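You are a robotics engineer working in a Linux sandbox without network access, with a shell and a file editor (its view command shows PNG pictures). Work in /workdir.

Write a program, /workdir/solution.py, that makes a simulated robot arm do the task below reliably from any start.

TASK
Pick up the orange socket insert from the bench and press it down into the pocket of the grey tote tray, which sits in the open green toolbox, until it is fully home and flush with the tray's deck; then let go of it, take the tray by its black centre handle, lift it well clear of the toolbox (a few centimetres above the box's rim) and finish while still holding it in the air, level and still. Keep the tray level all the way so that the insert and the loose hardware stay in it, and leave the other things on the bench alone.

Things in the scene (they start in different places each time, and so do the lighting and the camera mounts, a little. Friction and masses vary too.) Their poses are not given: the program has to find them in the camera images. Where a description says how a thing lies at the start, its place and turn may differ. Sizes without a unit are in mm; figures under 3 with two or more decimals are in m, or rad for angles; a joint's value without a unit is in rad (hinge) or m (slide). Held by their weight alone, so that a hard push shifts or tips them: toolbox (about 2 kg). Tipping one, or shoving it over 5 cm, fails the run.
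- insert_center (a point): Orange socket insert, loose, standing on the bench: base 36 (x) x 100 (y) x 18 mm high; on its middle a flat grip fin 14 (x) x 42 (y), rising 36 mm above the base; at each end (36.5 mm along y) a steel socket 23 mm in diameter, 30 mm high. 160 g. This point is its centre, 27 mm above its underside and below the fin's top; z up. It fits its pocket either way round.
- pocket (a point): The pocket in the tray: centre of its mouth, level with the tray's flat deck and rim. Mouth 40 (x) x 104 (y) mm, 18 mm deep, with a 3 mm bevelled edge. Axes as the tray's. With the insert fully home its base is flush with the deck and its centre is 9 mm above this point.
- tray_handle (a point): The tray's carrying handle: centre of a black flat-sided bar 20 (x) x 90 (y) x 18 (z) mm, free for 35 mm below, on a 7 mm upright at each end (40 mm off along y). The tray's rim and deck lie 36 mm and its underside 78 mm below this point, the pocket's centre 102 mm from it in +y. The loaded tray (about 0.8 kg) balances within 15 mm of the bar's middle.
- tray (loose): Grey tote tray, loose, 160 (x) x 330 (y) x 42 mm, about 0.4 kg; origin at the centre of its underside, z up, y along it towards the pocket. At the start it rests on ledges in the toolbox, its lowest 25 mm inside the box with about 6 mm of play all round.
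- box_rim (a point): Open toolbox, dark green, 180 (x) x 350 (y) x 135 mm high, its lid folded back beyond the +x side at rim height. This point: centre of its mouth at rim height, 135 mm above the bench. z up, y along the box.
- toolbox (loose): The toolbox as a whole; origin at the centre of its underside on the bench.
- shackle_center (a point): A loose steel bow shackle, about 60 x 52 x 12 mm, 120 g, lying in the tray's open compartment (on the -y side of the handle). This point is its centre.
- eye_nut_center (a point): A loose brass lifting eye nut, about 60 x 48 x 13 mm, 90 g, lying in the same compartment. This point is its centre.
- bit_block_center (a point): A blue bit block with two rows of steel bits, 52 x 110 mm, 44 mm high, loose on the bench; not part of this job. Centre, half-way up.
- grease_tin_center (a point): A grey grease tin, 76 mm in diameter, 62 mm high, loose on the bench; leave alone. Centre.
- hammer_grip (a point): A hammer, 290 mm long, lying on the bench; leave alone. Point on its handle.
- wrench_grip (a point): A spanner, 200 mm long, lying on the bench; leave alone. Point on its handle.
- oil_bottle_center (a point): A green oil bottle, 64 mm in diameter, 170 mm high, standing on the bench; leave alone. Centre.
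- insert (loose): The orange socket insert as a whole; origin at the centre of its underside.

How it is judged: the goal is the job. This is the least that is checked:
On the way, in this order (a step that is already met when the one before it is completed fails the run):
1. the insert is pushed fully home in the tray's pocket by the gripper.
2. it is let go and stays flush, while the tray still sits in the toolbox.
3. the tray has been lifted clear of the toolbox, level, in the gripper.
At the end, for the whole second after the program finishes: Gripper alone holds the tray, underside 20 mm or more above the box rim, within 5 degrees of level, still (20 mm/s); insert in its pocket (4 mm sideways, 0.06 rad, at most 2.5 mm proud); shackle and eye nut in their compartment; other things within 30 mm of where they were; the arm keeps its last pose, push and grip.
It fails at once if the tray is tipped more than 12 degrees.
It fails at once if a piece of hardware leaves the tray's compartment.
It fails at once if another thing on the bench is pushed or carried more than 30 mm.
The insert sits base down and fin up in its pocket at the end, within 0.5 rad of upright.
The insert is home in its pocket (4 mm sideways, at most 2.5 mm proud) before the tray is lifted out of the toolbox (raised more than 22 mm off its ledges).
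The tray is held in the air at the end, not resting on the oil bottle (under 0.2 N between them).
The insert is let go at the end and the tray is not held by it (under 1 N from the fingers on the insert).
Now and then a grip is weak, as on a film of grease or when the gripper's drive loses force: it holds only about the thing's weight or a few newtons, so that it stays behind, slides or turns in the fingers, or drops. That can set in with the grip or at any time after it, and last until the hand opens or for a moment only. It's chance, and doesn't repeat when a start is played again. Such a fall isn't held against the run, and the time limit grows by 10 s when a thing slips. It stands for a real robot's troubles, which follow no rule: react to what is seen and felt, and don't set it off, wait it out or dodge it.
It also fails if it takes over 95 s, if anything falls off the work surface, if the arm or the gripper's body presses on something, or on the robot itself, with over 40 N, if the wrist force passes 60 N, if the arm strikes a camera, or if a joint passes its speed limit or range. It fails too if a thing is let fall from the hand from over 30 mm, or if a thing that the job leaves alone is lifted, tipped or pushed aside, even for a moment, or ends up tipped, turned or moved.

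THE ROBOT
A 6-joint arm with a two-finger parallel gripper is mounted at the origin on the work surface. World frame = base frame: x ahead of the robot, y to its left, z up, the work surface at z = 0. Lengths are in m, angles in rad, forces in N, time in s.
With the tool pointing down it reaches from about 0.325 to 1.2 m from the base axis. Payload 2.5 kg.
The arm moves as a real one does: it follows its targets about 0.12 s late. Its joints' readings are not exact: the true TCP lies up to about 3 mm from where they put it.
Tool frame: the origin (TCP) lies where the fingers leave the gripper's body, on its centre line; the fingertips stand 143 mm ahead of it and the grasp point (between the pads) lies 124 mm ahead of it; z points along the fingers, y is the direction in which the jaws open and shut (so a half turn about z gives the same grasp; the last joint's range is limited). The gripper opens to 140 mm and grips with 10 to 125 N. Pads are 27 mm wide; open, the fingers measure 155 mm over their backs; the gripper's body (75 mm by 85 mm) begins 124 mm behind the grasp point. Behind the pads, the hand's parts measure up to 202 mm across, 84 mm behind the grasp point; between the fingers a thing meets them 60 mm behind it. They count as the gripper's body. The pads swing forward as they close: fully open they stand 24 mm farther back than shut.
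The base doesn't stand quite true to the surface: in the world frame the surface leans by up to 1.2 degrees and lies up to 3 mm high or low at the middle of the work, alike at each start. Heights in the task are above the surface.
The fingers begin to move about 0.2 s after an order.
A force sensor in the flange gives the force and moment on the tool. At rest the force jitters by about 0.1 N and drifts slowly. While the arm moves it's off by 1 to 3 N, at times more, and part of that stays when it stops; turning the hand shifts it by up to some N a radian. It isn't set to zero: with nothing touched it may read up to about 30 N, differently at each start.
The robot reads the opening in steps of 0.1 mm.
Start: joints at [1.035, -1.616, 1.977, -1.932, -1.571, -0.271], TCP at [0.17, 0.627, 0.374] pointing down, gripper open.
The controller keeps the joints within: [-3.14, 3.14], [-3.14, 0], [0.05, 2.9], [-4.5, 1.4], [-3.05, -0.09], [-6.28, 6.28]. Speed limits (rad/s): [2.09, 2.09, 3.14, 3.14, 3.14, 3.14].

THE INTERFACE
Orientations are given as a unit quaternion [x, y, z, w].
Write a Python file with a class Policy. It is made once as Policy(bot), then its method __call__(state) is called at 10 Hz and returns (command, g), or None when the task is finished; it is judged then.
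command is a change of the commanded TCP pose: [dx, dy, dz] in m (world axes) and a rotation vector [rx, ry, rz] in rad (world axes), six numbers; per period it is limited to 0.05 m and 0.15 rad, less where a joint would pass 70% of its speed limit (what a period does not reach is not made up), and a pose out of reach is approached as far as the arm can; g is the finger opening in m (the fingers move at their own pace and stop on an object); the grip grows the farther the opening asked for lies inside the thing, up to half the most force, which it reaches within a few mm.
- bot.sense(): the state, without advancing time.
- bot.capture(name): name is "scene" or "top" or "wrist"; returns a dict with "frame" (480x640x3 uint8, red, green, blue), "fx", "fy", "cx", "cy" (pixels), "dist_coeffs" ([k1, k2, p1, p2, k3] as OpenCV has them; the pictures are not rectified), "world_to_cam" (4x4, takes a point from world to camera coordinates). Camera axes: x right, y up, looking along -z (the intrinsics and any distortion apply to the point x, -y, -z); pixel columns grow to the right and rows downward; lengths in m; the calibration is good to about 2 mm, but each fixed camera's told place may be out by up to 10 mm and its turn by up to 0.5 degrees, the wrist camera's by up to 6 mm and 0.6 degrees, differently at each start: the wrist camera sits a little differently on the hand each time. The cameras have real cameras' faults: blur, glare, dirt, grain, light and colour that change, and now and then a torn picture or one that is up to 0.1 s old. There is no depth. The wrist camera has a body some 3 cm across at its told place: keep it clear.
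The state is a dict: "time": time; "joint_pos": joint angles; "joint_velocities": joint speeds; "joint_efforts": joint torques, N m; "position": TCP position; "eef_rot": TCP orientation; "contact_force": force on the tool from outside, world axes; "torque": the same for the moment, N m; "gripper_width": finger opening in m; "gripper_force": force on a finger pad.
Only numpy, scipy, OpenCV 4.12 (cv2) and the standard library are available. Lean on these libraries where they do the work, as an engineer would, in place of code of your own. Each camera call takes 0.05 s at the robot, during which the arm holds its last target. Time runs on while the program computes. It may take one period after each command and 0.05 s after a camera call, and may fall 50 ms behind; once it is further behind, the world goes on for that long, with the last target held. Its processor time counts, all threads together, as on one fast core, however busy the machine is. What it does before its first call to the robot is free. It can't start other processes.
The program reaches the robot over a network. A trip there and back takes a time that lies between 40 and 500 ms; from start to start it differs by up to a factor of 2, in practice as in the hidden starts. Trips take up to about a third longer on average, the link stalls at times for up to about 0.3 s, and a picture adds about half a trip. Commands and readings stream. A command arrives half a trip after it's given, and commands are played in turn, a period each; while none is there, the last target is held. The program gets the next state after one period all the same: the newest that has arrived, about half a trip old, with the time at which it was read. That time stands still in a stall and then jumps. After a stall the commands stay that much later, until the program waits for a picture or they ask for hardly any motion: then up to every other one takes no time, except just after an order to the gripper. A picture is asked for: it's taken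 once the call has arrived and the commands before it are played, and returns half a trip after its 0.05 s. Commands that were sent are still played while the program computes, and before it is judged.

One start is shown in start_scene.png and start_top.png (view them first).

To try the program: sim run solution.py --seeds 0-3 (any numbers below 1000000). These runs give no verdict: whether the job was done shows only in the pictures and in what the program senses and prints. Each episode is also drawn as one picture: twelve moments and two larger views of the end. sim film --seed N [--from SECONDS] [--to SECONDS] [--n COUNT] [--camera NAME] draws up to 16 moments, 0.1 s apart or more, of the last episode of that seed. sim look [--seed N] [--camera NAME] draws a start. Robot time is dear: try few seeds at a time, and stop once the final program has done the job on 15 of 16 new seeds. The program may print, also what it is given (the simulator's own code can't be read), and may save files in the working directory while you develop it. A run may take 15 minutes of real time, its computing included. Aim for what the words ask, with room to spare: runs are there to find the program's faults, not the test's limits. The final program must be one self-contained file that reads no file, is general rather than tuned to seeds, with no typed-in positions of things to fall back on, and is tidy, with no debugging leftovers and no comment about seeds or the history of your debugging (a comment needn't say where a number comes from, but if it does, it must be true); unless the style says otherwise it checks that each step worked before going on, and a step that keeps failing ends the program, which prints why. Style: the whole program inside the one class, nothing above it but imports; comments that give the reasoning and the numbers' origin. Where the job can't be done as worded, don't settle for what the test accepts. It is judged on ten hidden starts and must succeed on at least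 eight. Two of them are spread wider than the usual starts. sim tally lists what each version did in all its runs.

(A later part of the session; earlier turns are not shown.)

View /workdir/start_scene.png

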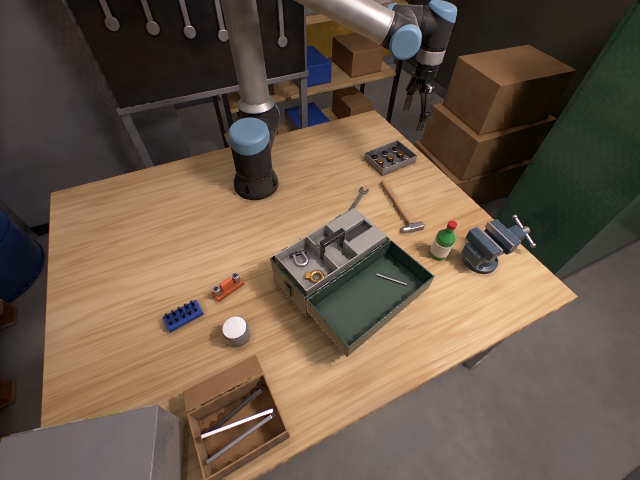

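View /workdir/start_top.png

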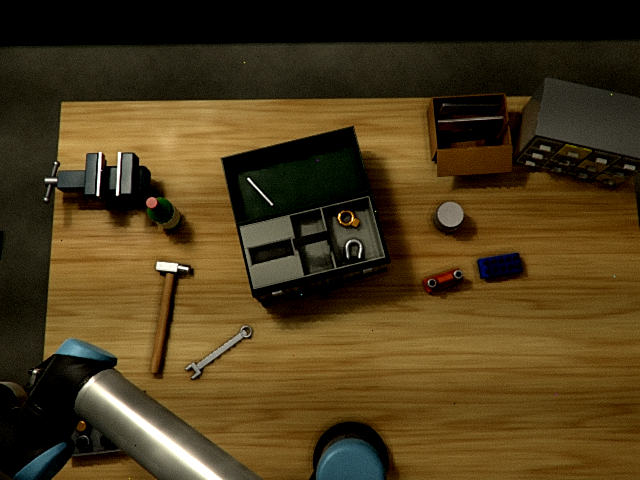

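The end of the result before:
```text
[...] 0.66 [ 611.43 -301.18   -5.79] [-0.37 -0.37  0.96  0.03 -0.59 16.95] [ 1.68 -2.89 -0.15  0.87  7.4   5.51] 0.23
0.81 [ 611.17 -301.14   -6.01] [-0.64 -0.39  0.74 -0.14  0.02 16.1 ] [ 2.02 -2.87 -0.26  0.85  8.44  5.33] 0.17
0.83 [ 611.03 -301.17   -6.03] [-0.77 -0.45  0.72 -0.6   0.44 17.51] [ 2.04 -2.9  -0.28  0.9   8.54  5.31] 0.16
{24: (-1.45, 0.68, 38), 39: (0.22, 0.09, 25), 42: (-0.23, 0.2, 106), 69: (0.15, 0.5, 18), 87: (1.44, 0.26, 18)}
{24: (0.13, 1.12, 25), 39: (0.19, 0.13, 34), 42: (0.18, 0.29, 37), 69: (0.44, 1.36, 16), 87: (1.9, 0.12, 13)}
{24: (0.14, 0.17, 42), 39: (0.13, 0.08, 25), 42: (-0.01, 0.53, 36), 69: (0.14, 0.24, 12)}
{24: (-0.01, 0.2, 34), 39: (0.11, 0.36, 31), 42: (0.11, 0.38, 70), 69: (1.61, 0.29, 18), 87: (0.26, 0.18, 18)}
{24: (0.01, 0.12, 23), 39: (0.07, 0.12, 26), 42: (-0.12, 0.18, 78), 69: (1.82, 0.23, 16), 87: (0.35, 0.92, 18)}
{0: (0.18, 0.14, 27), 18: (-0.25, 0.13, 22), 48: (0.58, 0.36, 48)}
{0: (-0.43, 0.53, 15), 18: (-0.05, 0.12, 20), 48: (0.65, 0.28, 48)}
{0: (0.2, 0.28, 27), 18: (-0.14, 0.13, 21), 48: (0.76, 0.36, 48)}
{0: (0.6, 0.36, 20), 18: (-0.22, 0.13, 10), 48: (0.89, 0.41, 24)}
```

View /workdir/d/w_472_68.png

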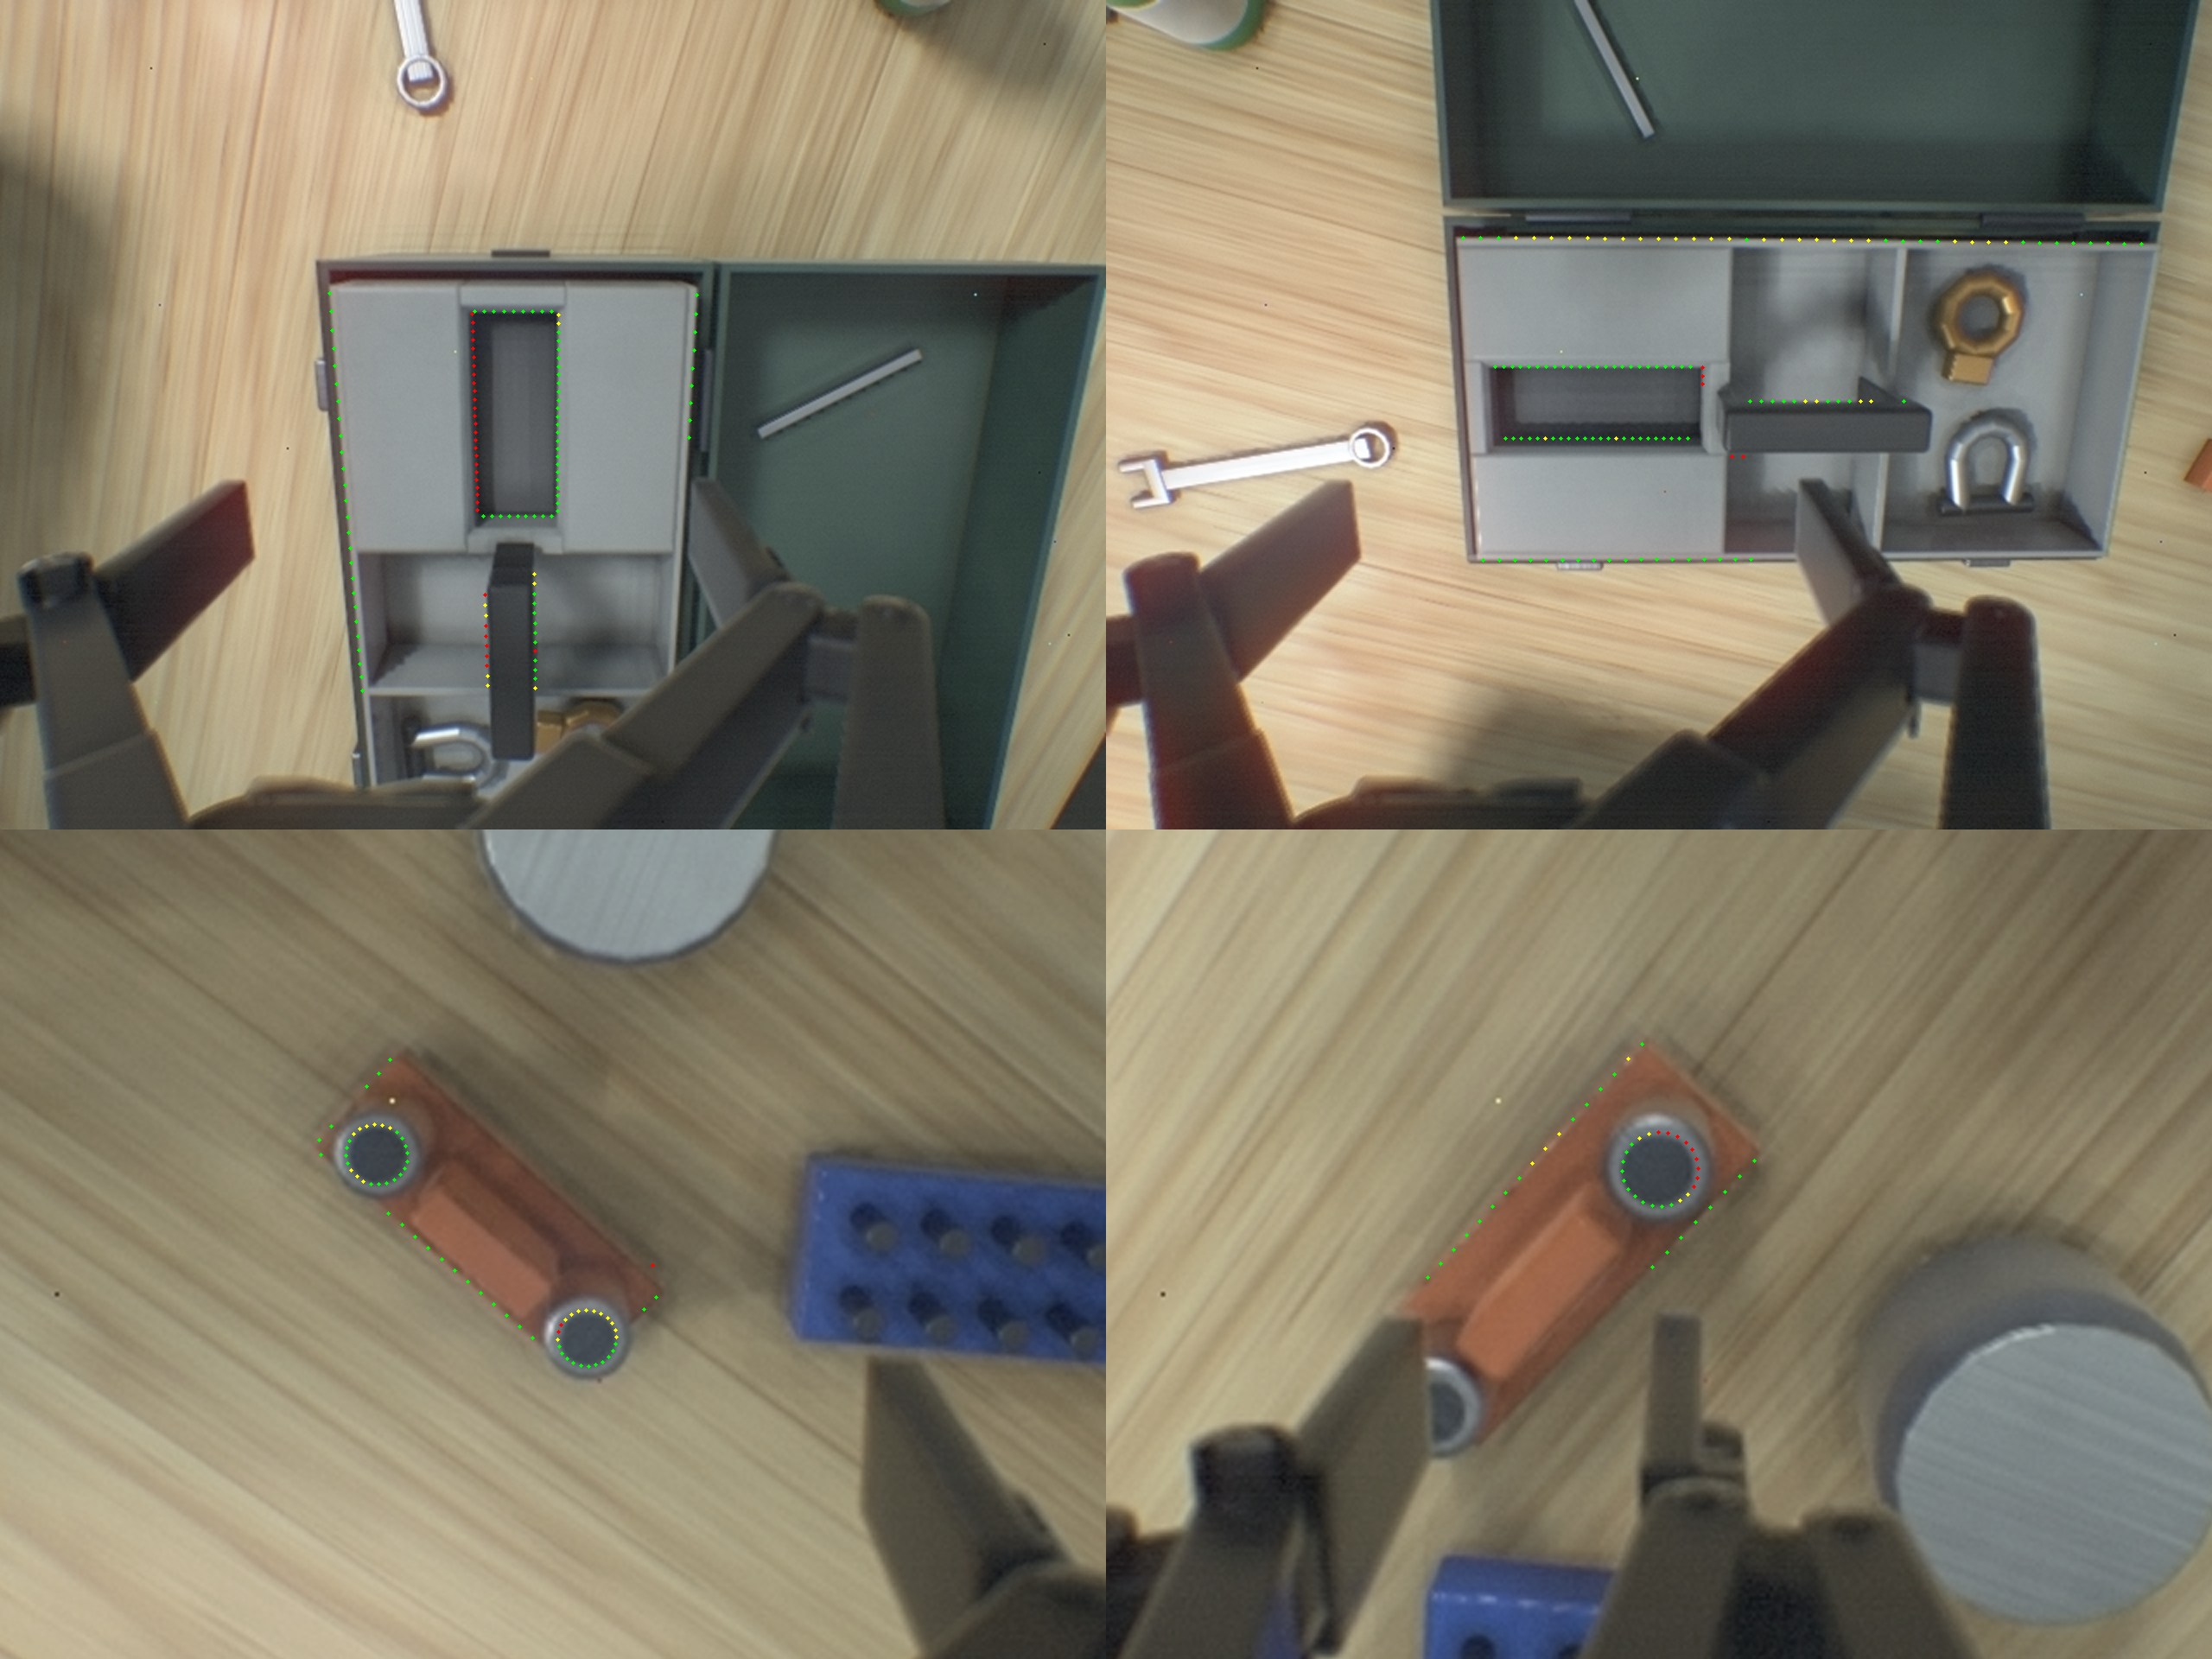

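```bash
cd /workdir; cat > solution.py <<'E'
from types import SimpleNamespace

import cv2
import numpy as np
from scipy.optimize import least_squares
from scipy.spatial.transform import Rotation


class Policy:
    PERIOD = 0.1
    FINGERTIP = 0.143
    OPEN = 0.14
    MOUNT_SIGMA = np.array([0.003] * 3 + [0.005] * 3)
    POCKET_FLOOR = (0, 0.102, 0.024)

    def __init__(self, bot):
        self.bot = bot
        self.state = bot.sense()
        self.target = self.tool()
        self.opening = self.OPEN
        self.mount, self.mount_x = np.eye(4), np.zeros(6)
        self.tray = self.insert = None
        self.script = self.job()

    def __call__(self, state):
        self.state = state
        try:
            return next(self.script), self.opening
        except StopIteration:
            return None
        except RuntimeError as reason:
            print("Giving up:", reason)
            return None

    def note(self, *a):
        pass

    def job(self):
        top, scene = self.capture("top"), self.capture("scene")
        box = self.spot_toolbox(top)
        spot = self.spot_insert(top, scene)
        yield from self.survey_tray(box)
        yield from self.survey_insert(spot)
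        yield from self.pick_insert()
        yield from self.seat_insert()
        yield from self.lift_tray()

    def spot_toolbox(self, top):
        area = self.pose([0.6, 0, 0.11])
        grey = np.log(self.plan_view(top, "grey", area, 0.04, (0.4, 0.6), 0.008) + 12)
        found, score = self.match([(grey, self.toolbox_pattern)], 0.37, 0.008, np.radians(np.arange(0, 360, 5)))
        self.note("box", score, (area @ found)[:3, 3])
        return area @ found

    def spot_insert(self, top, scene):
        area = self.pose([0.6, 0, 0])
        red = [self.plan_view(s, "red", area, 0.03, (0.4, 0.7), 0.005) for s in (top, scene)]
        both = np.sqrt(np.prod([np.clip(r - np.median(r), 0, 0.35) for r in red], 0))
        found, score = self.match([(both, self.insert_pattern)], 0.08, 0.005, np.radians(np.arange(0, 180, 15)))
        self.note("spot", score, (area @ found)[:3, 3])
        return (area @ found)[:3, 3]

    def survey_tray(self, box):
        yield from self.move(self.hand(box, (0, 0, 0.33)))
        shot = yield from self.look()
        grey = np.log(self.plan_view(shot, "grey", box, 0.042, (0.14, 0.22), 0.002) + 12)
        found, score = self.match([(grey, self.tray_pattern)], 0.2, 0.002, np.radians(np.arange(-8, 8.1, 1.3)))
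        self.tray = self.body(self.tray_edges, box @ found, [0.02, 0.02, 0.005, 0.015, 0.015, 0.1])
        self.note("tray", score, self.track(self.tray, shot, calibrate=True))
        for offset, turn, lean in (((0, 0.04, 0.042), -np.pi / 2, 0.3), ((0, 0.08, 0.042), -np.pi, 0)):
            view = self.hand(self.tray.pose, offset, turn) @ self.pose(rotvec=[0, lean, 0]) @ self.pose([0, 0, -0.26])
            yield from self.move(view)
            shot = yield from self.look()
            self.note("tray", self.track(self.tray, shot, calibrate=True))

    def survey_insert(self, spot):
        bench = self.tray.pose @ self.pose([0, 0, -0.11])
        frame = bench @ self.pose(self.apply(np.linalg.inv(bench), spot) * [1, 1, 0])
        yield from self.move(self.hand(frame, (0, 0, 0.37), np.pi))
        shot = yield from self.look()
        red = self.plan_view(shot, "red", frame, 0.025, (0.1, 0.1), 0.002)
        grey = np.log(self.plan_view(shot, "grey", frame, 0.048, (0.1, 0.1), 0.002) + 12)
        found, score = self.match([(4 * red, self.insert_pattern), (grey, self.socket_pattern)], 0.078, 0.002,
                                  np.radians(np.arange(-90, 90, 5)))
        self.insert = self.body(self.insert_edges, frame @ found, [0.02, 0.02, 0.003, 0.004, 0.004, 0.2])
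        self.note("insert", score, self.track(self.insert, shot))
        yield from self.move(self.hand(self.insert.pose, (0, 0.02, 0.29), np.pi))
        shot = yield from self.look()
        self.note("insert", self.track(self.insert, shot))

    def pick_insert(self):
        self.opening = 0.034
        yield from self.wait(4)
        yield from self.move(self.hand(self.insert.pose, (0, 0, 0.07 + self.FINGERTIP), np.pi), 0.15)
        yield from self.move(self.hand(self.insert.pose, (0, 0, 0.023 + self.FINGERTIP), np.pi), 0.06)
        yield from self.wait(2)
        self.opening = 0
        yield from self.wait(10)
        self.note("grip", self.state["gripper_width"])
        self.held = np.linalg.inv(self.target) @ self.insert.pose
        yield from self.move(self.pose([0, 0, 0.015]) @ self.target, 0.06)
        yield from self.check_held()

    def check_held(self):
        shot = yield from self.look()
        held = self.body(self.insert_edges, shot["tool"] @ self.held, [0.002, 0.004, 0.003, 0.05, 0.003, 0.005])
        self.note("held", self.track(held, shot), held.x * held.sigma * 1000)
        self.dbg = held

    def seat_insert(self):
        home = self.tray.pose @ self.pose(self.POCKET_FLOOR) @ np.linalg.inv(self.held)
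        hover = home @ self.pose([0, 0, -0.08])
        up = self.target.copy()
        up[2, 3] = hover[2, 3]
        yield from self.move(up)
        yield from self.move(hover)
        yield from self.check_held()
        yield from self.move(home @ self.pose([0, 0, -0.023]), 0.1)
        yield from self.wait(4)
        zero = self.state["contact_force"][2]
        for i in range(70):
            push = self.state["contact_force"][2] - zero
            depth = (np.linalg.inv(home) @ self.tool())[2, 3]
            self.note("press", np.r_[(np.linalg.inv(home) @ self.target)[2, 3], depth] * 1000, push, self.state["contact_force"][:2])
            if push > 28:
                break
            yield from self.step(self.target @ self.pose([0, 0, 0.001 if depth < -0.008 and push < 8 else 0.0003]))
        for i in range(5):
            yield from self.wait(1)
            self.note("hold", (np.linalg.inv(home) @ self.tool())[2, 3] * 1000, self.state["contact_force"][2] - zero)
        self.opening = 0.04
        yield from self.wait(6)
        yield from self.move(self.target @ self.pose([0, 0, -0.06]), 0.15)
        self.opening = self.OPEN
        yield from self.move(self.hand(self.tray.pose, (0, 0.1, 0.28), np.pi))
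        yield from self.wait(5)
        shot = yield from self.look()
        seated = self.body(self.insert_edges, self.tray.pose @ self.pose(self.POCKET_FLOOR), [0.003, 0.003, 0.005, 0.03, 0.03, 0.03])
        self.note("seated", self.track(seated, shot), seated.x * seated.sigma * 1000)

    def lift_tray(self):
        self.opening = 0.045
        yield from self.move(self.hand(self.tray.pose, (0, 0, 0.1 + self.FINGERTIP), np.pi))
        yield from self.wait(3)
        yield from self.move(self.hand(self.tray.pose, (0, 0, 0.052 + self.FINGERTIP), np.pi), 0.06)
        yield from self.wait(4)
        self.note("before", self.state["contact_force"], self.state["torque"])
        self.opening = 0
        yield from self.wait(10)
        self.note("grip", self.state["gripper_width"], self.state["contact_force"], self.state["torque"])
        for h in (0.008, 0.062):
            yield from self.move(self.target @ self.pose([0, 0, -h]), 0.05)
            shot = yield from self.look()
            self.note("up", self.state["gripper_width"], self.state["contact_force"], self.state["torque"])

    # ------------------------------------------------------------------ motion

    def tool(self):
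        return self.pose(self.state["position"], Rotation.from_quat(self.state["eef_rot"]).as_rotvec())

    def hand(self, frame, offset, turn=0.0):
        down = np.array([[0, 1, 0, 0], [1, 0, 0, 0], [0, 0, -1, 0], [0, 0, 0, 1.0]])
        return frame @ self.pose(offset, [0, 0, turn]) @ down

    def step(self, goal):
        turn = Rotation.from_matrix(goal[:3, :3] @ self.target[:3, :3].T).as_rotvec()
        command = np.r_[goal[:3, 3] - self.target[:3, 3], turn]
        self.target = goal
        yield command

    def wait(self, periods):
        for _ in range(periods):
            yield np.zeros(6)

    def move(self, goal, speed=0.4):
        start = self.target
        shift = goal[:3, 3] - start[:3, 3]
        turn = Rotation.from_matrix(goal[:3, :3] @ start[:3, :3].T).as_rotvec()
        n = int(np.ceil(max(1.5 * np.linalg.norm(shift) / speed, 1.5 * np.linalg.norm(turn) / 1.4, 0.3) / self.PERIOD))
        for t in np.arange(1, n + 1) / n:
            s = t * t * (3 - 2 * t)
            waypoint = self.pose(start[:3, 3] + s * shift, s * turn)
            waypoint[:3, :3] = waypoint[:3, :3] @ start[:3, :3]
            yield from self.step(waypoint)

    def look(self):
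        for _ in range(15):
            yield from self.wait(1)
            if np.linalg.norm(self.state["position"] - self.target[:3, 3]) < 3e-4 and abs(self.state["joint_velocities"]).max() < 0.015:
                break
        shot = self.capture("wrist")
        self.state = self.bot.sense()
        shot["tool"], shot["open"] = self.tool(), self.state["gripper_width"] > 0.135
        return shot

    # ------------------------------------------------------------------ geometry

    @staticmethod
    def pose(xyz=(0, 0, 0), rotvec=(0, 0, 0)):
        T = np.eye(4)
        T[:3, :3] = cv2.Rodrigues(np.array(rotvec, float))[0]
        T[:3, 3] = xyz
        return T

    @staticmethod
    def apply(T, points):
        return points @ T[:3, :3].T + T[:3, 3]

    @staticmethod
    def project(shot, to_cam, points):
        q = (points @ to_cam[:3, :3].T + to_cam[:3, 3]) * [1, -1, -1]
        x, y = q[..., 0] / q[..., 2], q[..., 1] / q[..., 2]
        k1, k2, p1, p2, k3 = shot["dist_coeffs"]
        r2 = x * x + y * y
        radial = 1 + r2 * (k1 + r2 * (k2 + r2 * k3))
        u = x * radial + 2 * p1 * x * y + p2 * (r2 + 2 * x * x)
        v = y * radial + 2 * p2 * x * y + p1 * (r2 + 2 * y * y)
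        return np.stack([shot["fx"] * u + shot["cx"], shot["fy"] * v + shot["cy"]], -1)

    def capture(self, camera):
        shot = dict(self.bot.capture(camera))
        rgb = cv2.GaussianBlur(shot["frame"].astype(np.float32), (0, 0), 0.8)
        shot["grey"] = rgb.mean(2)
        shot["red"] = (rgb[..., 0] - rgb[..., 1]) / (rgb[..., 0] + rgb[..., 1] + 20)
        shot["world_to_cam"] = np.asarray(shot["world_to_cam"], float)
        return shot

    def plan_view(self, shot, channel, frame, z, half, step):
        X, Y = np.meshgrid(*(np.arange(-round(h / step), round(h / step) + 1) * step for h in half))
        to_cam = (self.mount if "tool" in shot else np.eye(4)) @ shot["world_to_cam"] @ frame
        uv = self.project(shot, to_cam, np.dstack([X, Y, np.full_like(X, z)])).astype(np.float32)
        return cv2.remap(shot[channel], uv[..., 0], uv[..., 1], cv2.INTER_LINEAR, borderMode=cv2.BORDER_REPLICATE)

    def match(self, layers, radius, step, yaws):
        n = round(radius / step)
        X, Y = np.meshgrid(*[np.arange(-n, n + 1) * step * 1000] * 2)
        best = np.full(layers[0][0].shape, -np.inf, np.float32)
        best_yaw = np.zeros_like(best)
        for yaw in yaws:
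            x, y = X * np.cos(yaw) + Y * np.sin(yaw), Y * np.cos(yaw) - X * np.sin(yaw)
            score = 0
            for image, pattern in layers:
                kernel = pattern(x, y)
                kernel = np.nan_to_num(kernel - np.nanmean(kernel)).astype(np.float32)
                score = score + cv2.filter2D(image, -1, 2 * kernel / np.abs(kernel).sum(), borderType=cv2.BORDER_REPLICATE)
            best_yaw[score > best] = yaw
            best = np.maximum(best, score)
        _, score, _, (col, row) = cv2.minMaxLoc(best)
        xy = (np.array([col, row]) - np.array(best.shape[::-1]) // 2) * step
        return self.pose([*xy, 0], [0, 0, best_yaw[row, col]]), score

    @staticmethod
    def toolbox_pattern(x, y):
        return np.select([(abs(x) < 20) & (y > -45) & (y < 154), (abs(x) < 80) & (y > 48) & (y < 165),
                          (abs(x) < 80) & (abs(y) < 165), (x > -95) & (x < 270) & (abs(y) < 177),
                          (x > -115) & (x < 300) & (abs(y) < 205)], [-2, 2, 0, -1, 1], np.nan)

    @staticmethod
    def tray_pattern(x, y):
        return np.select([(abs(x) < 20) & (abs(y - 102) < 52), (abs(x) < 80) & (y > 45) & (y < 165),
                          (abs(x) < 70) & (abs(y) < 155), (abs(x) < 80) & (abs(y) < 165),
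                          (abs(x) < 90) & (abs(y) < 175)], [-1, 1, np.nan, 1, -1], np.nan)

    @staticmethod
    def insert_pattern(x, y):
        return np.select([np.hypot(x, abs(y) - 36.5) < 11.5, (abs(x) < 18) & (abs(y) < 24),
                          (abs(x) < 18) & (abs(y) < 50), (abs(x) < 36) & (abs(y) < 68)], [0, 2, 1, 0], np.nan)

    @staticmethod
    def socket_pattern(x, y):
        r = np.hypot(x, abs(y) - 36.5)
        return np.select([r < 7.2, r < 11.5], [0, 1], np.nan)

    @staticmethod
    def rectangle(hx, hy, cy, z_inside, z_outside, eye, sign, channel, spacing):
        rows = []
        for axis, side in ((0, 1), (0, -1), (1, 1), (1, -1)):
            half, centre = np.array([hx, hy]), np.array([0, cy])
            z = z_inside if side * (eye[axis] - centre[axis]) < half[axis] else z_outside
            if z is None:
                continue
            reach = half[1 - axis] - 3
            for along in np.linspace(-reach, reach, round(2 * reach / spacing) + 1):
                p, out = centre.astype(float), np.zeros(2)
                p[axis] += side * half[axis]
                p[1 - axis] += along
                out[axis] = side
                rows.append([*p / 1000, z / 1000, *out, sign, channel])
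        return rows

    def tray_edges(self, eye):
        rim = self.rectangle(80, 165, 0, 42, None, eye, -1, 0, 8)
        handle = [r for r in self.rectangle(9.6, 38, 0, 86, 70, eye, 1, 0, 6) if r[3] != 0]
        pocket = self.rectangle(20, 52, 102, None, 39, eye, 1, 0, 4)
        return np.array(rim + handle + pocket)

    def insert_edges(self, eye):
        base = self.rectangle(18, 50, 0, 18, 0, eye, -1, 1, 5)
        turn = np.linspace(0, 2 * np.pi, 24, endpoint=False)
        discs = [[0.0073 * np.cos(a), y + 0.0073 * np.sin(a), 0.048, np.cos(a), np.sin(a), 1, 0] for y in (-0.0365, 0.0365) for a in turn]
        return np.array(base + discs)

    def find_edges(self, shot, body, slack):
        to_cam = self.mount @ shot["world_to_cam"] @ body.pose
        edges = body.edges(np.linalg.inv(to_cam)[:3, 3] * 1000)
        u, v = self.project(shot, to_cam, edges[:, :3]).T
        edges = edges[(abs(u - 320) < 310) & (v > 10) & ((v < 255) | (shot["open"] & (u > 175) & (u < 380) & (v < 400)))]
        points, out = edges[:, :3], np.c_[edges[:, 3:5], np.zeros(len(edges))]
        uv = self.project(shot, to_cam, points)
        along = self.project(shot, to_cam, points + 1e-3 * np.cross(out, [0, 0, 1])) - uv
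        along /= np.linalg.norm(along, axis=1, keepdims=True)
        normal = along[:, ::-1] * [1, -1]
        normal *= np.sign(np.sum(normal * (self.project(shot, to_cam, points + 1e-3 * out) - uv), 1))[:, None]
        s = np.arange(-2 * slack - 4, 2 * slack + 4.1, 0.5)
        profile = 0
        for shift in (-1, 0, 1):
            grid = (uv[:, None] + s[:, None] * normal[:, None] + shift * along[:, None]).astype(np.float32)
            grey, red = (cv2.remap(shot[c], grid[..., 0], grid[..., 1], cv2.INTER_CUBIC) for c in ("grey", "red"))
            profile = profile + np.where(edges[:, 6:] == 0, grey, 200 * red) / 3
        slope = np.gradient(profile, 0.5, axis=1) * edges[:, 5:6]
        i = np.arange(len(edges))
        shifts = np.mgrid[-slack:slack + 1, -slack:slack + 1].reshape(2, -1).T
        offsets = shifts @ normal.T
        votes = np.sqrt(np.clip(slope, 0, None))[i, np.rint(2 * (offsets - s[0])).astype(int)].sum(1)
        near = abs(s[1:-1] - offsets[np.argmax(votes)][:, None]) <= 3
        peak = near & (slope[:, 1:-1] >= slope[:, :-2]) & (slope[:, 1:-1] > slope[:, 2:])
        k = np.argmax(peak * slope[:, 1:-1], 1)
        a, b, c = slope[i, k], slope[i, k + 1], slope[i, k + 2]
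        found = peak[i, k] & (b > 2)
        offset = s[k + 1] + 0.25 * (a - c) / np.minimum(a - 2 * b + c, -1e-6)
        return SimpleNamespace(shot=shot, points=points[found], normal=normal[found], expected=len(edges),
                               uv=(uv + offset[:, None] * normal)[found], weight=np.where(edges[found, 6] == 0, 1, 0.5))

    def misfit(self, seen, mount, pose):
        uv = self.project(seen.shot, mount @ seen.shot["world_to_cam"] @ pose, seen.points)
        return np.sum((uv - seen.uv) * seen.normal, 1) * seen.weight

    @staticmethod
    def body(edges, pose, sigma):
        return SimpleNamespace(edges=edges, prior=pose, pose=pose, sigma=np.array(sigma), x=np.zeros(6), seen=[])

    def adjust(self, body, calibrate, scale):
        def unpack(x):
            own = x[:6] * body.sigma
            pose = body.prior @ self.pose(own[:3], own[3:])
            if not calibrate:
                return self.mount, pose
            cam = x[6:] * self.MOUNT_SIGMA
            return self.pose(cam[:3], cam[3:]), pose

        def residuals(x):
            mount, pose = unpack(x)
            r = np.concatenate([self.misfit(s, mount, pose) for s in body.seen])
            return np.r_[scale * np.sign(r) * np.sqrt(np.log1p((r / scale) ** 2)), x]

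        x = np.r_[body.x, self.mount_x] if calibrate else body.x
        x = least_squares(residuals, x, max_nfev=15, ftol=1e-4).x
        self.mount, body.pose = unpack(x)
        body.x = x[:6]
        if calibrate:
            self.mount_x = x[6:]

    def track(self, body, shot, calibrate=False, slack=14):
        body.seen.append(self.find_edges(shot, body, slack))
        self.adjust(body, calibrate, 3)
        for scale in (1.5, 0.7):
            body.seen = [self.find_edges(s.shot, body, 0) for s in body.seen]
            self.adjust(body, calibrate, scale)
        seen = body.seen[-1]
        return np.sum(abs(self.misfit(seen, self.mount, body.pose)) < 1) / seen.expected
E
cat > wrap.py <<'E'

import pickle, os, time as _t
np.set_printoptions(precision=3,suppress=True,linewidth=170)
_Base=Policy
class Policy(_Base):
    def __init__(s,bot):
        s.L=[];s.shots=[];s.fits=[];s.id=None
        super().__init__(bot)
    def note(s,*a): print('%.1f'%s.state['time'],*[round(float(x),4) if isinstance(x,(float,np.floating)) else x for x in a])
    def capture(s,c):
        k=super().capture(c);k['cam']=c;k['t']=s.state['time'];k['n']=len(s.shots);s.shots.append(k);return k
    def track(s,body,shot,*a,**k):
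        q=super().track(body,shot,*a,**k)
        if body.seen:
            e=body.seen[-1]
            s.fits.append(dict(n=shot['n'],q=q,uv=s.project(shot,s.mount@shot['world_to_cam']@body.pose,e.points),r=s.misfit(e,s.mount,body.pose),pose=body.pose,prior=body.prior,mount=s.mount))
        print('   %.1f fit'%s.state['time'],body.edges.__name__[:4],'#%d'%shot['n'],'q %.2f'%q,(body.pose[:3,3]*1e3).round(1),'dev',(body.x*body.sigma*1e3).round(1),*(['mount',(s.mount_x*s.MOUNT_SIGMA*1e3).round(1)] if k.get('calibrate') else []))
        return q
    def __call__(s,st):
        r=None
        try:
            r=super().__call__(st);s.L.append((dict(st),s.target.copy(),s.opening))
        finally:
            if r is None:
                name='/workdir/d/r%d.pkl'%(int(_t.time()*10)%1000000);print('saved',name,'t=%.1f'%st['time'])
                pickle.dump(dict(log=s.L,fits=s.fits,shots=[{k:v for k,v in x.items() if k not in('grey','red')} for x in s.shots]),open(name,'wb'))
        return r
E
cat > sh.py <<'E'
import pickle,sys,cv2,numpy as np
d=pickle.load(open(sys.argv[1],'rb'));ids=[int(x) for x in sys.argv[2:]] or range(len(d['shots']));o=[]
K=2 if len(ids)<=4 else 1
for i in ids:
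    s=d['shots'][i];im=cv2.resize(s['frame'][...,::-1],None,fx=K,fy=K,interpolation=cv2.INTER_CUBIC)
    for f in d['fits']:
        if f['n']==i:
            for q,e in zip(f['uv'],f['r']): cv2.circle(im,tuple(((q+.5)*K-.5).round().astype(int).tolist()),1,(0,255,0) if abs(e)<1 else (0,0,255),-1)
    cv2.putText(im,'#%d %.1f'%(i,s['t']),(5,20),0,.7,(255,0,255),2);o.append(im)
c=min(2,len(o)) if K==2 else 3
while len(o)%c:o.append(o[0]*0)
cv2.imwrite('d/a.png',np.vstack([np.hstack(o[i:i+c]) for i in range(0,len(o),c)]))
E
cat solution.py wrap.py > dev.py; sim run dev.py --seeds 2
```

```text
seed 2: ran (42.09 s, 1.19 s of it while the program computed)
  peaks (forces smoothed over 0.04 s; joint_speed as a share of its limit): {'wrist_N': 40.08, 'joint_speed': 0.45}
  printed:
    0.0 box 1.5239 [0.584 0.136 0.11 ]
    0.0 spot 0.1867 [ 0.455 -0.39   0.   ]
       4.2 fit tray #2 q 0.97 [575.  134.4 107.9] dev [ -0.3   0.1  -2.1  13.9   6.7 -10.5] mount [-0.   0.2 -0.7  1.7  0.7  0.1]
    4.2 tray 0.4003 0.9711
       7.1 fit tray #3 q 1.00 [574.7 138.7 107.2] dev [-1.7  4.2 -2.8 13.9 12.1 -9.6] mount [ 0.4 -2.1 -1.1 -2.6 -1.3 -0.2]
    7.1 tray 1.0
       9.5 fit tray #4 q 0.94 [574.7 138.4 106.2] dev [-1.6  3.9 -3.8 12.3 14.9 -5.9] mount [ 0.  -2.9 -0.1 -0.8 -1.6 -4.4]
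    9.5 tray 0.942
       12.7 fit inse #5 q 0.92 [ 445.3 -393.3   -9.3] dev [ -0.3   0.1   1.5   0.2  -0.8 -32. ]
    12.7 insert 0.664 0.9216
       14.2 fit inse #6 q 0.89 [ 445.1 -393.5   -8.5] dev [ -0.5   0.    2.3   0.4  -1.5 -32.6]
    14.2 insert 0.8922
    17.8 grip 0.0118
       18.9 fit inse #7 q 0.77 [ 444.9 -394.2    6.3] dev [-0.  -0.8 -0.1 -4.3 -0.3  0. ]
    18.9 held 0.7727 [-0.031 -0.765 -0.052 -4.265 -0.331  0.003]
       23.0 fit inse #8 q 0.91 [602.1 233.  212.5] dev [ -0.5  -2.1   1.2 -23.1   1.3   0.3]
    23.0 held 0.9111 [ -0.524  -2.127   1.229 -23.079   1.281   0.251]
    24.3 press [-23.    -22.895] 0.0 [-2.484 -4.663]
    24.4 press [-22.    -22.865] -0.1056 [-2.494 -4.699]
    24.5 press [-21.    -22.876] 0.0556 [-2.507 -4.693]
    24.6 press [-20.    -22.666] 0.2394 [-2.259 -4.738]
    24.7 press [-19.    -21.867] -0.1585 [-2.615 -4.832]
    24.8 press [-18.    -20.789] -0.027 [-2.671 -4.54 ]
    24.9 press [-17.    -19.881] -0.0212 [-2.408 -4.586]
    25.0 press [-16.    -18.868] -0.4713 [-2.512 -4.499]
    25.1 press [-15.    -18.542] -0.3519 [-2.665 -4.602]
    25.2 press [-14.    -16.623] -0.6766 [-2.573 -4.635]
    25.3 press [-13.    -15.964] -0.3746 [-2.536 -4.765]
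    25.4 press [-12.    -15.035] -0.1831 [-2.844 -4.436]
    25.5 press [-11.    -14.125] 0.2595 [-2.791 -4.819]
    25.6 press [-10.   -13.04] 0.1042 [-2.726 -4.518]
    25.7 press [ -9.    -12.231] -0.1921 [-2.865 -4.565]
    25.9 press [ -8.    -10.967] 0.0269 [-2.562 -4.601]
    25.9 press [ -7.    -10.121] -0.031 [-2.257 -4.733]
    26.0 press [-6.    -9.292] 0.3472 [-2.397 -4.643]
    26.1 press [-5.    -8.122] -0.1184 [-2.506 -4.568]
    26.2 press [-4.    -6.962] -0.0871 [-2.893 -4.91 ]
    26.3 press [-3.7   -6.065] -0.5167 [-2.79  -4.865]
    26.4 press [-3.4   -5.794] -0.6137 [-2.872 -4.737]
    26.5 press [-3.1   -4.138] -0.6497 [-2.875 -5.056]
    26.6 press [-2.8   -3.786] -0.3521 [-2.6   -4.889]
    26.7 press [-2.5  -3.24] -0.1018 [-2.705 -5.337]
    26.8 press [-2.2   -2.894] 0.0053 [-2.77  -5.211]
    26.9 press [-1.9   -2.582] -0.1211 [-3.017 -4.975]
    27.0 press [-1.6   -2.293] -0.013 [-2.997 -4.87 ]
    27.1 press [-1.3   -2.077] -0.2353 [-2.846 -4.965]
    27.2 press [-1.    -1.675] -0.4614 [-2.74  -4.799]
    27.3 press [-0.7   -1.386] -0.2574 [-2.886 -4.777]
    27.4 press [-0.4   -1.053] -0.1356 [-2.836 -4.793]
    27.6 press [-0.1   -0.753] 0.097 [-2.9   -4.915]
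    27.6 press [ 0.2   -0.548] 2.6661 [-3.321 -5.168]
    27.7 press [ 0.5   -0.483] 5.6718 [-4.438 -5.017]
    27.9 press [ 0.8   -0.419] 9.9226 [-5.833 -5.632]
    27.9 press [ 1.1   -0.377] 12.9481 [-6.955 -5.642]
    28.1 press [ 1.4   -0.322] 16.38 [-8.262 -5.966]
    28.1 press [ 1.7   -0.267] 19.7691 [-8.952 -6.143]
    28.2 press [ 2.    -0.231] 23.2814 [-10.214  -6.437]
    28.3 press [ 2.3   -0.184] 26.9001 [-11.259  -7.005]
    28.4 press [ 2.6   -0.144] 29.6231 [-12.173  -7.159]
    28.5 hold -0.0875 34.0633
    28.6 hold -0.0464 37.4261
    28.7 hold -0.0403 39.1154
    28.8 hold -0.0399 39.3028
    28.9 hold -0.0279 39.3019
       31.5 fit inse #9 q 0.94 [603.4 237.2 130.9] dev [ 0.8  1.2 -0.5  8.2 18.6 -1.2]
    31.5 seated 0.9412 [ 0.8    1.188 -0.516  8.178 18.638 -1.206]
    33.9 before [ -2.567  -4.579 -21.084] [-0.108 -0.353  0.077]
    34.9 grip 0.0181 [ -2.947  -4.46  -18.26 ] [-0.025 -0.171  0.05 ]
    37.0 up 0.0181 [ -2.569  -4.501 -29.299] [-0.104 -0.381  0.075]
    40.7 up 0.0181 [ -2.706  -4.785 -29.885] [-0.107 -0.391  0.063]
    saved /workdir/d/r224400.pkl t=40.4
seed 2 drawn, picture: /workdir/pics/film_11_2.png
1 run
```

```bash
cd /workdir; python3 sh.py d/r224400.pkl 7 8 9 11
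```

View /workdir/d/a.png

View /workdir/pics/film_11_2.png

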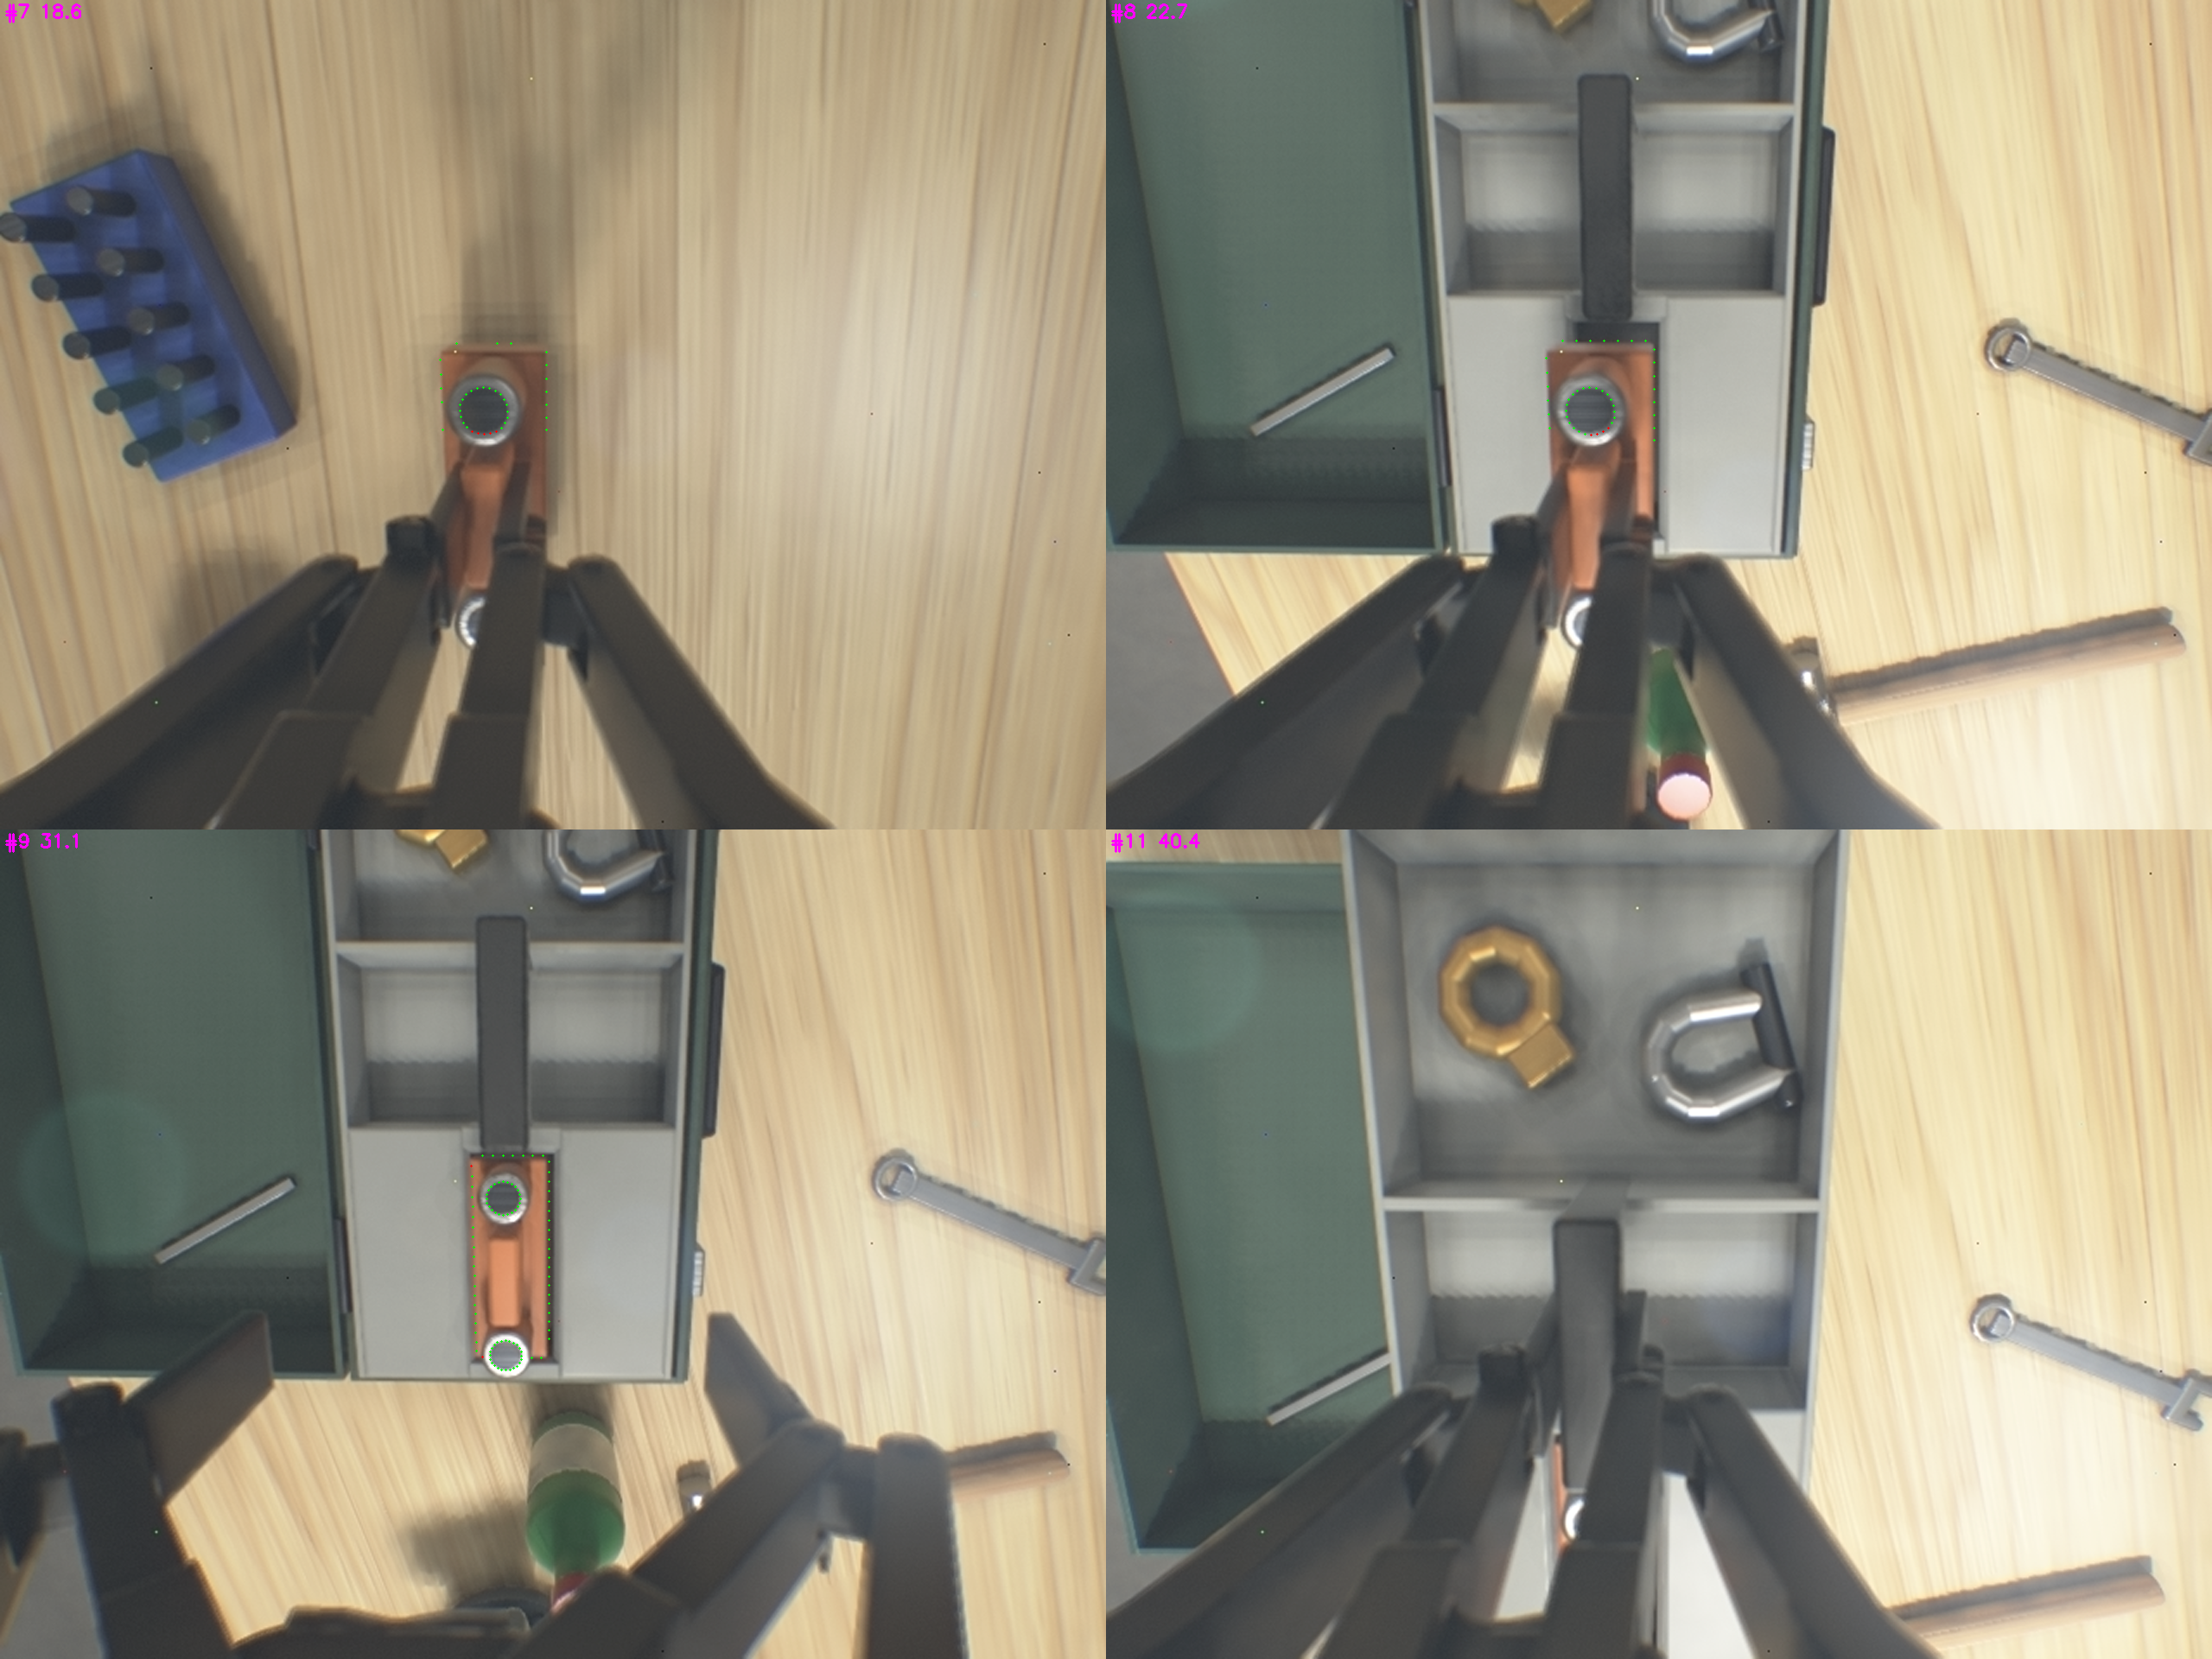

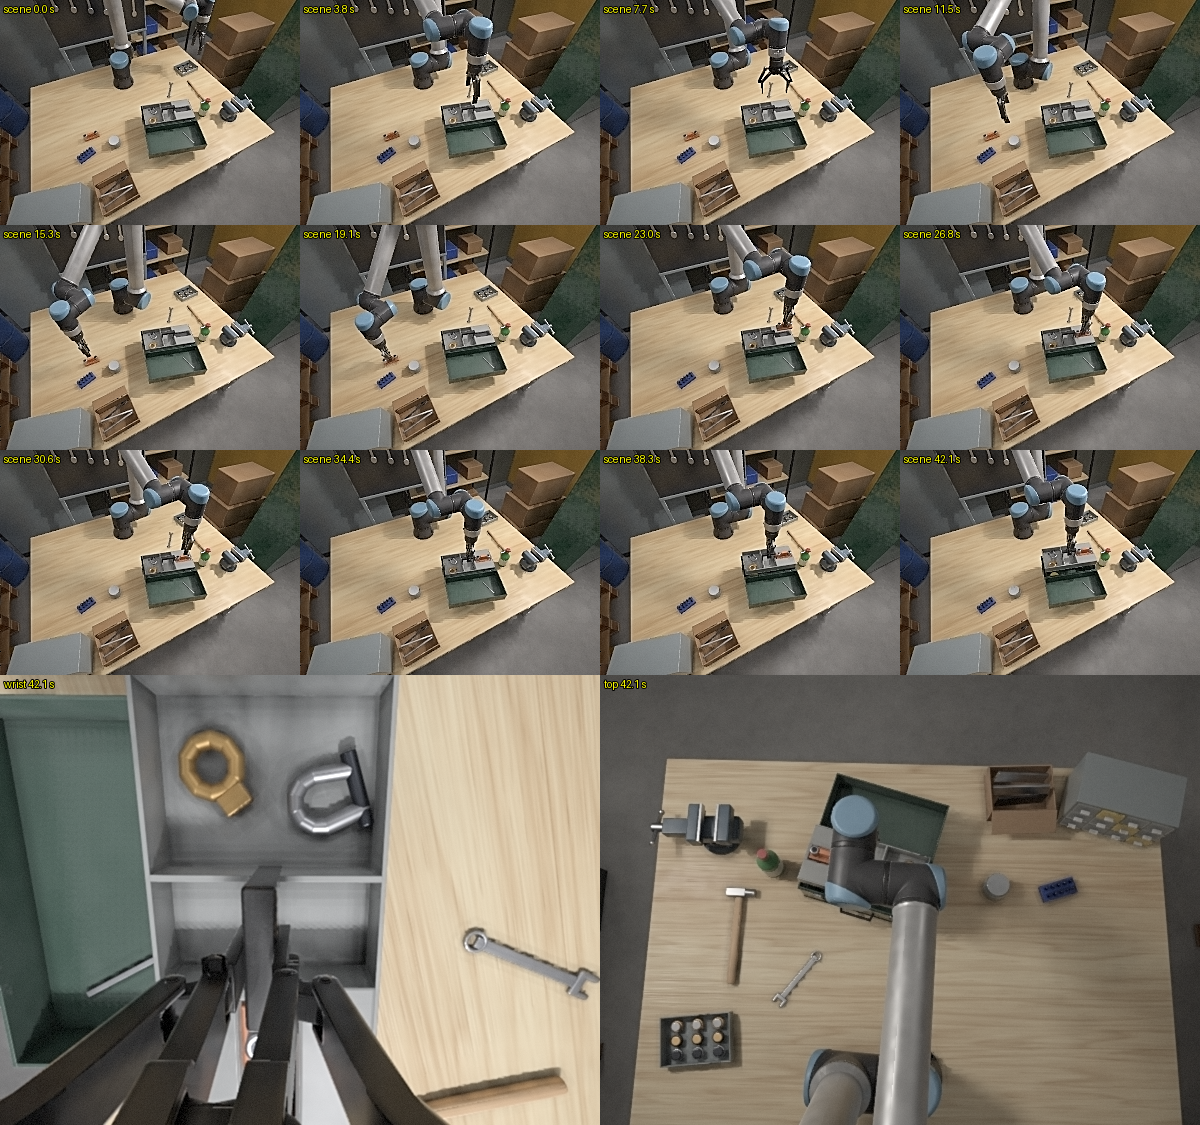

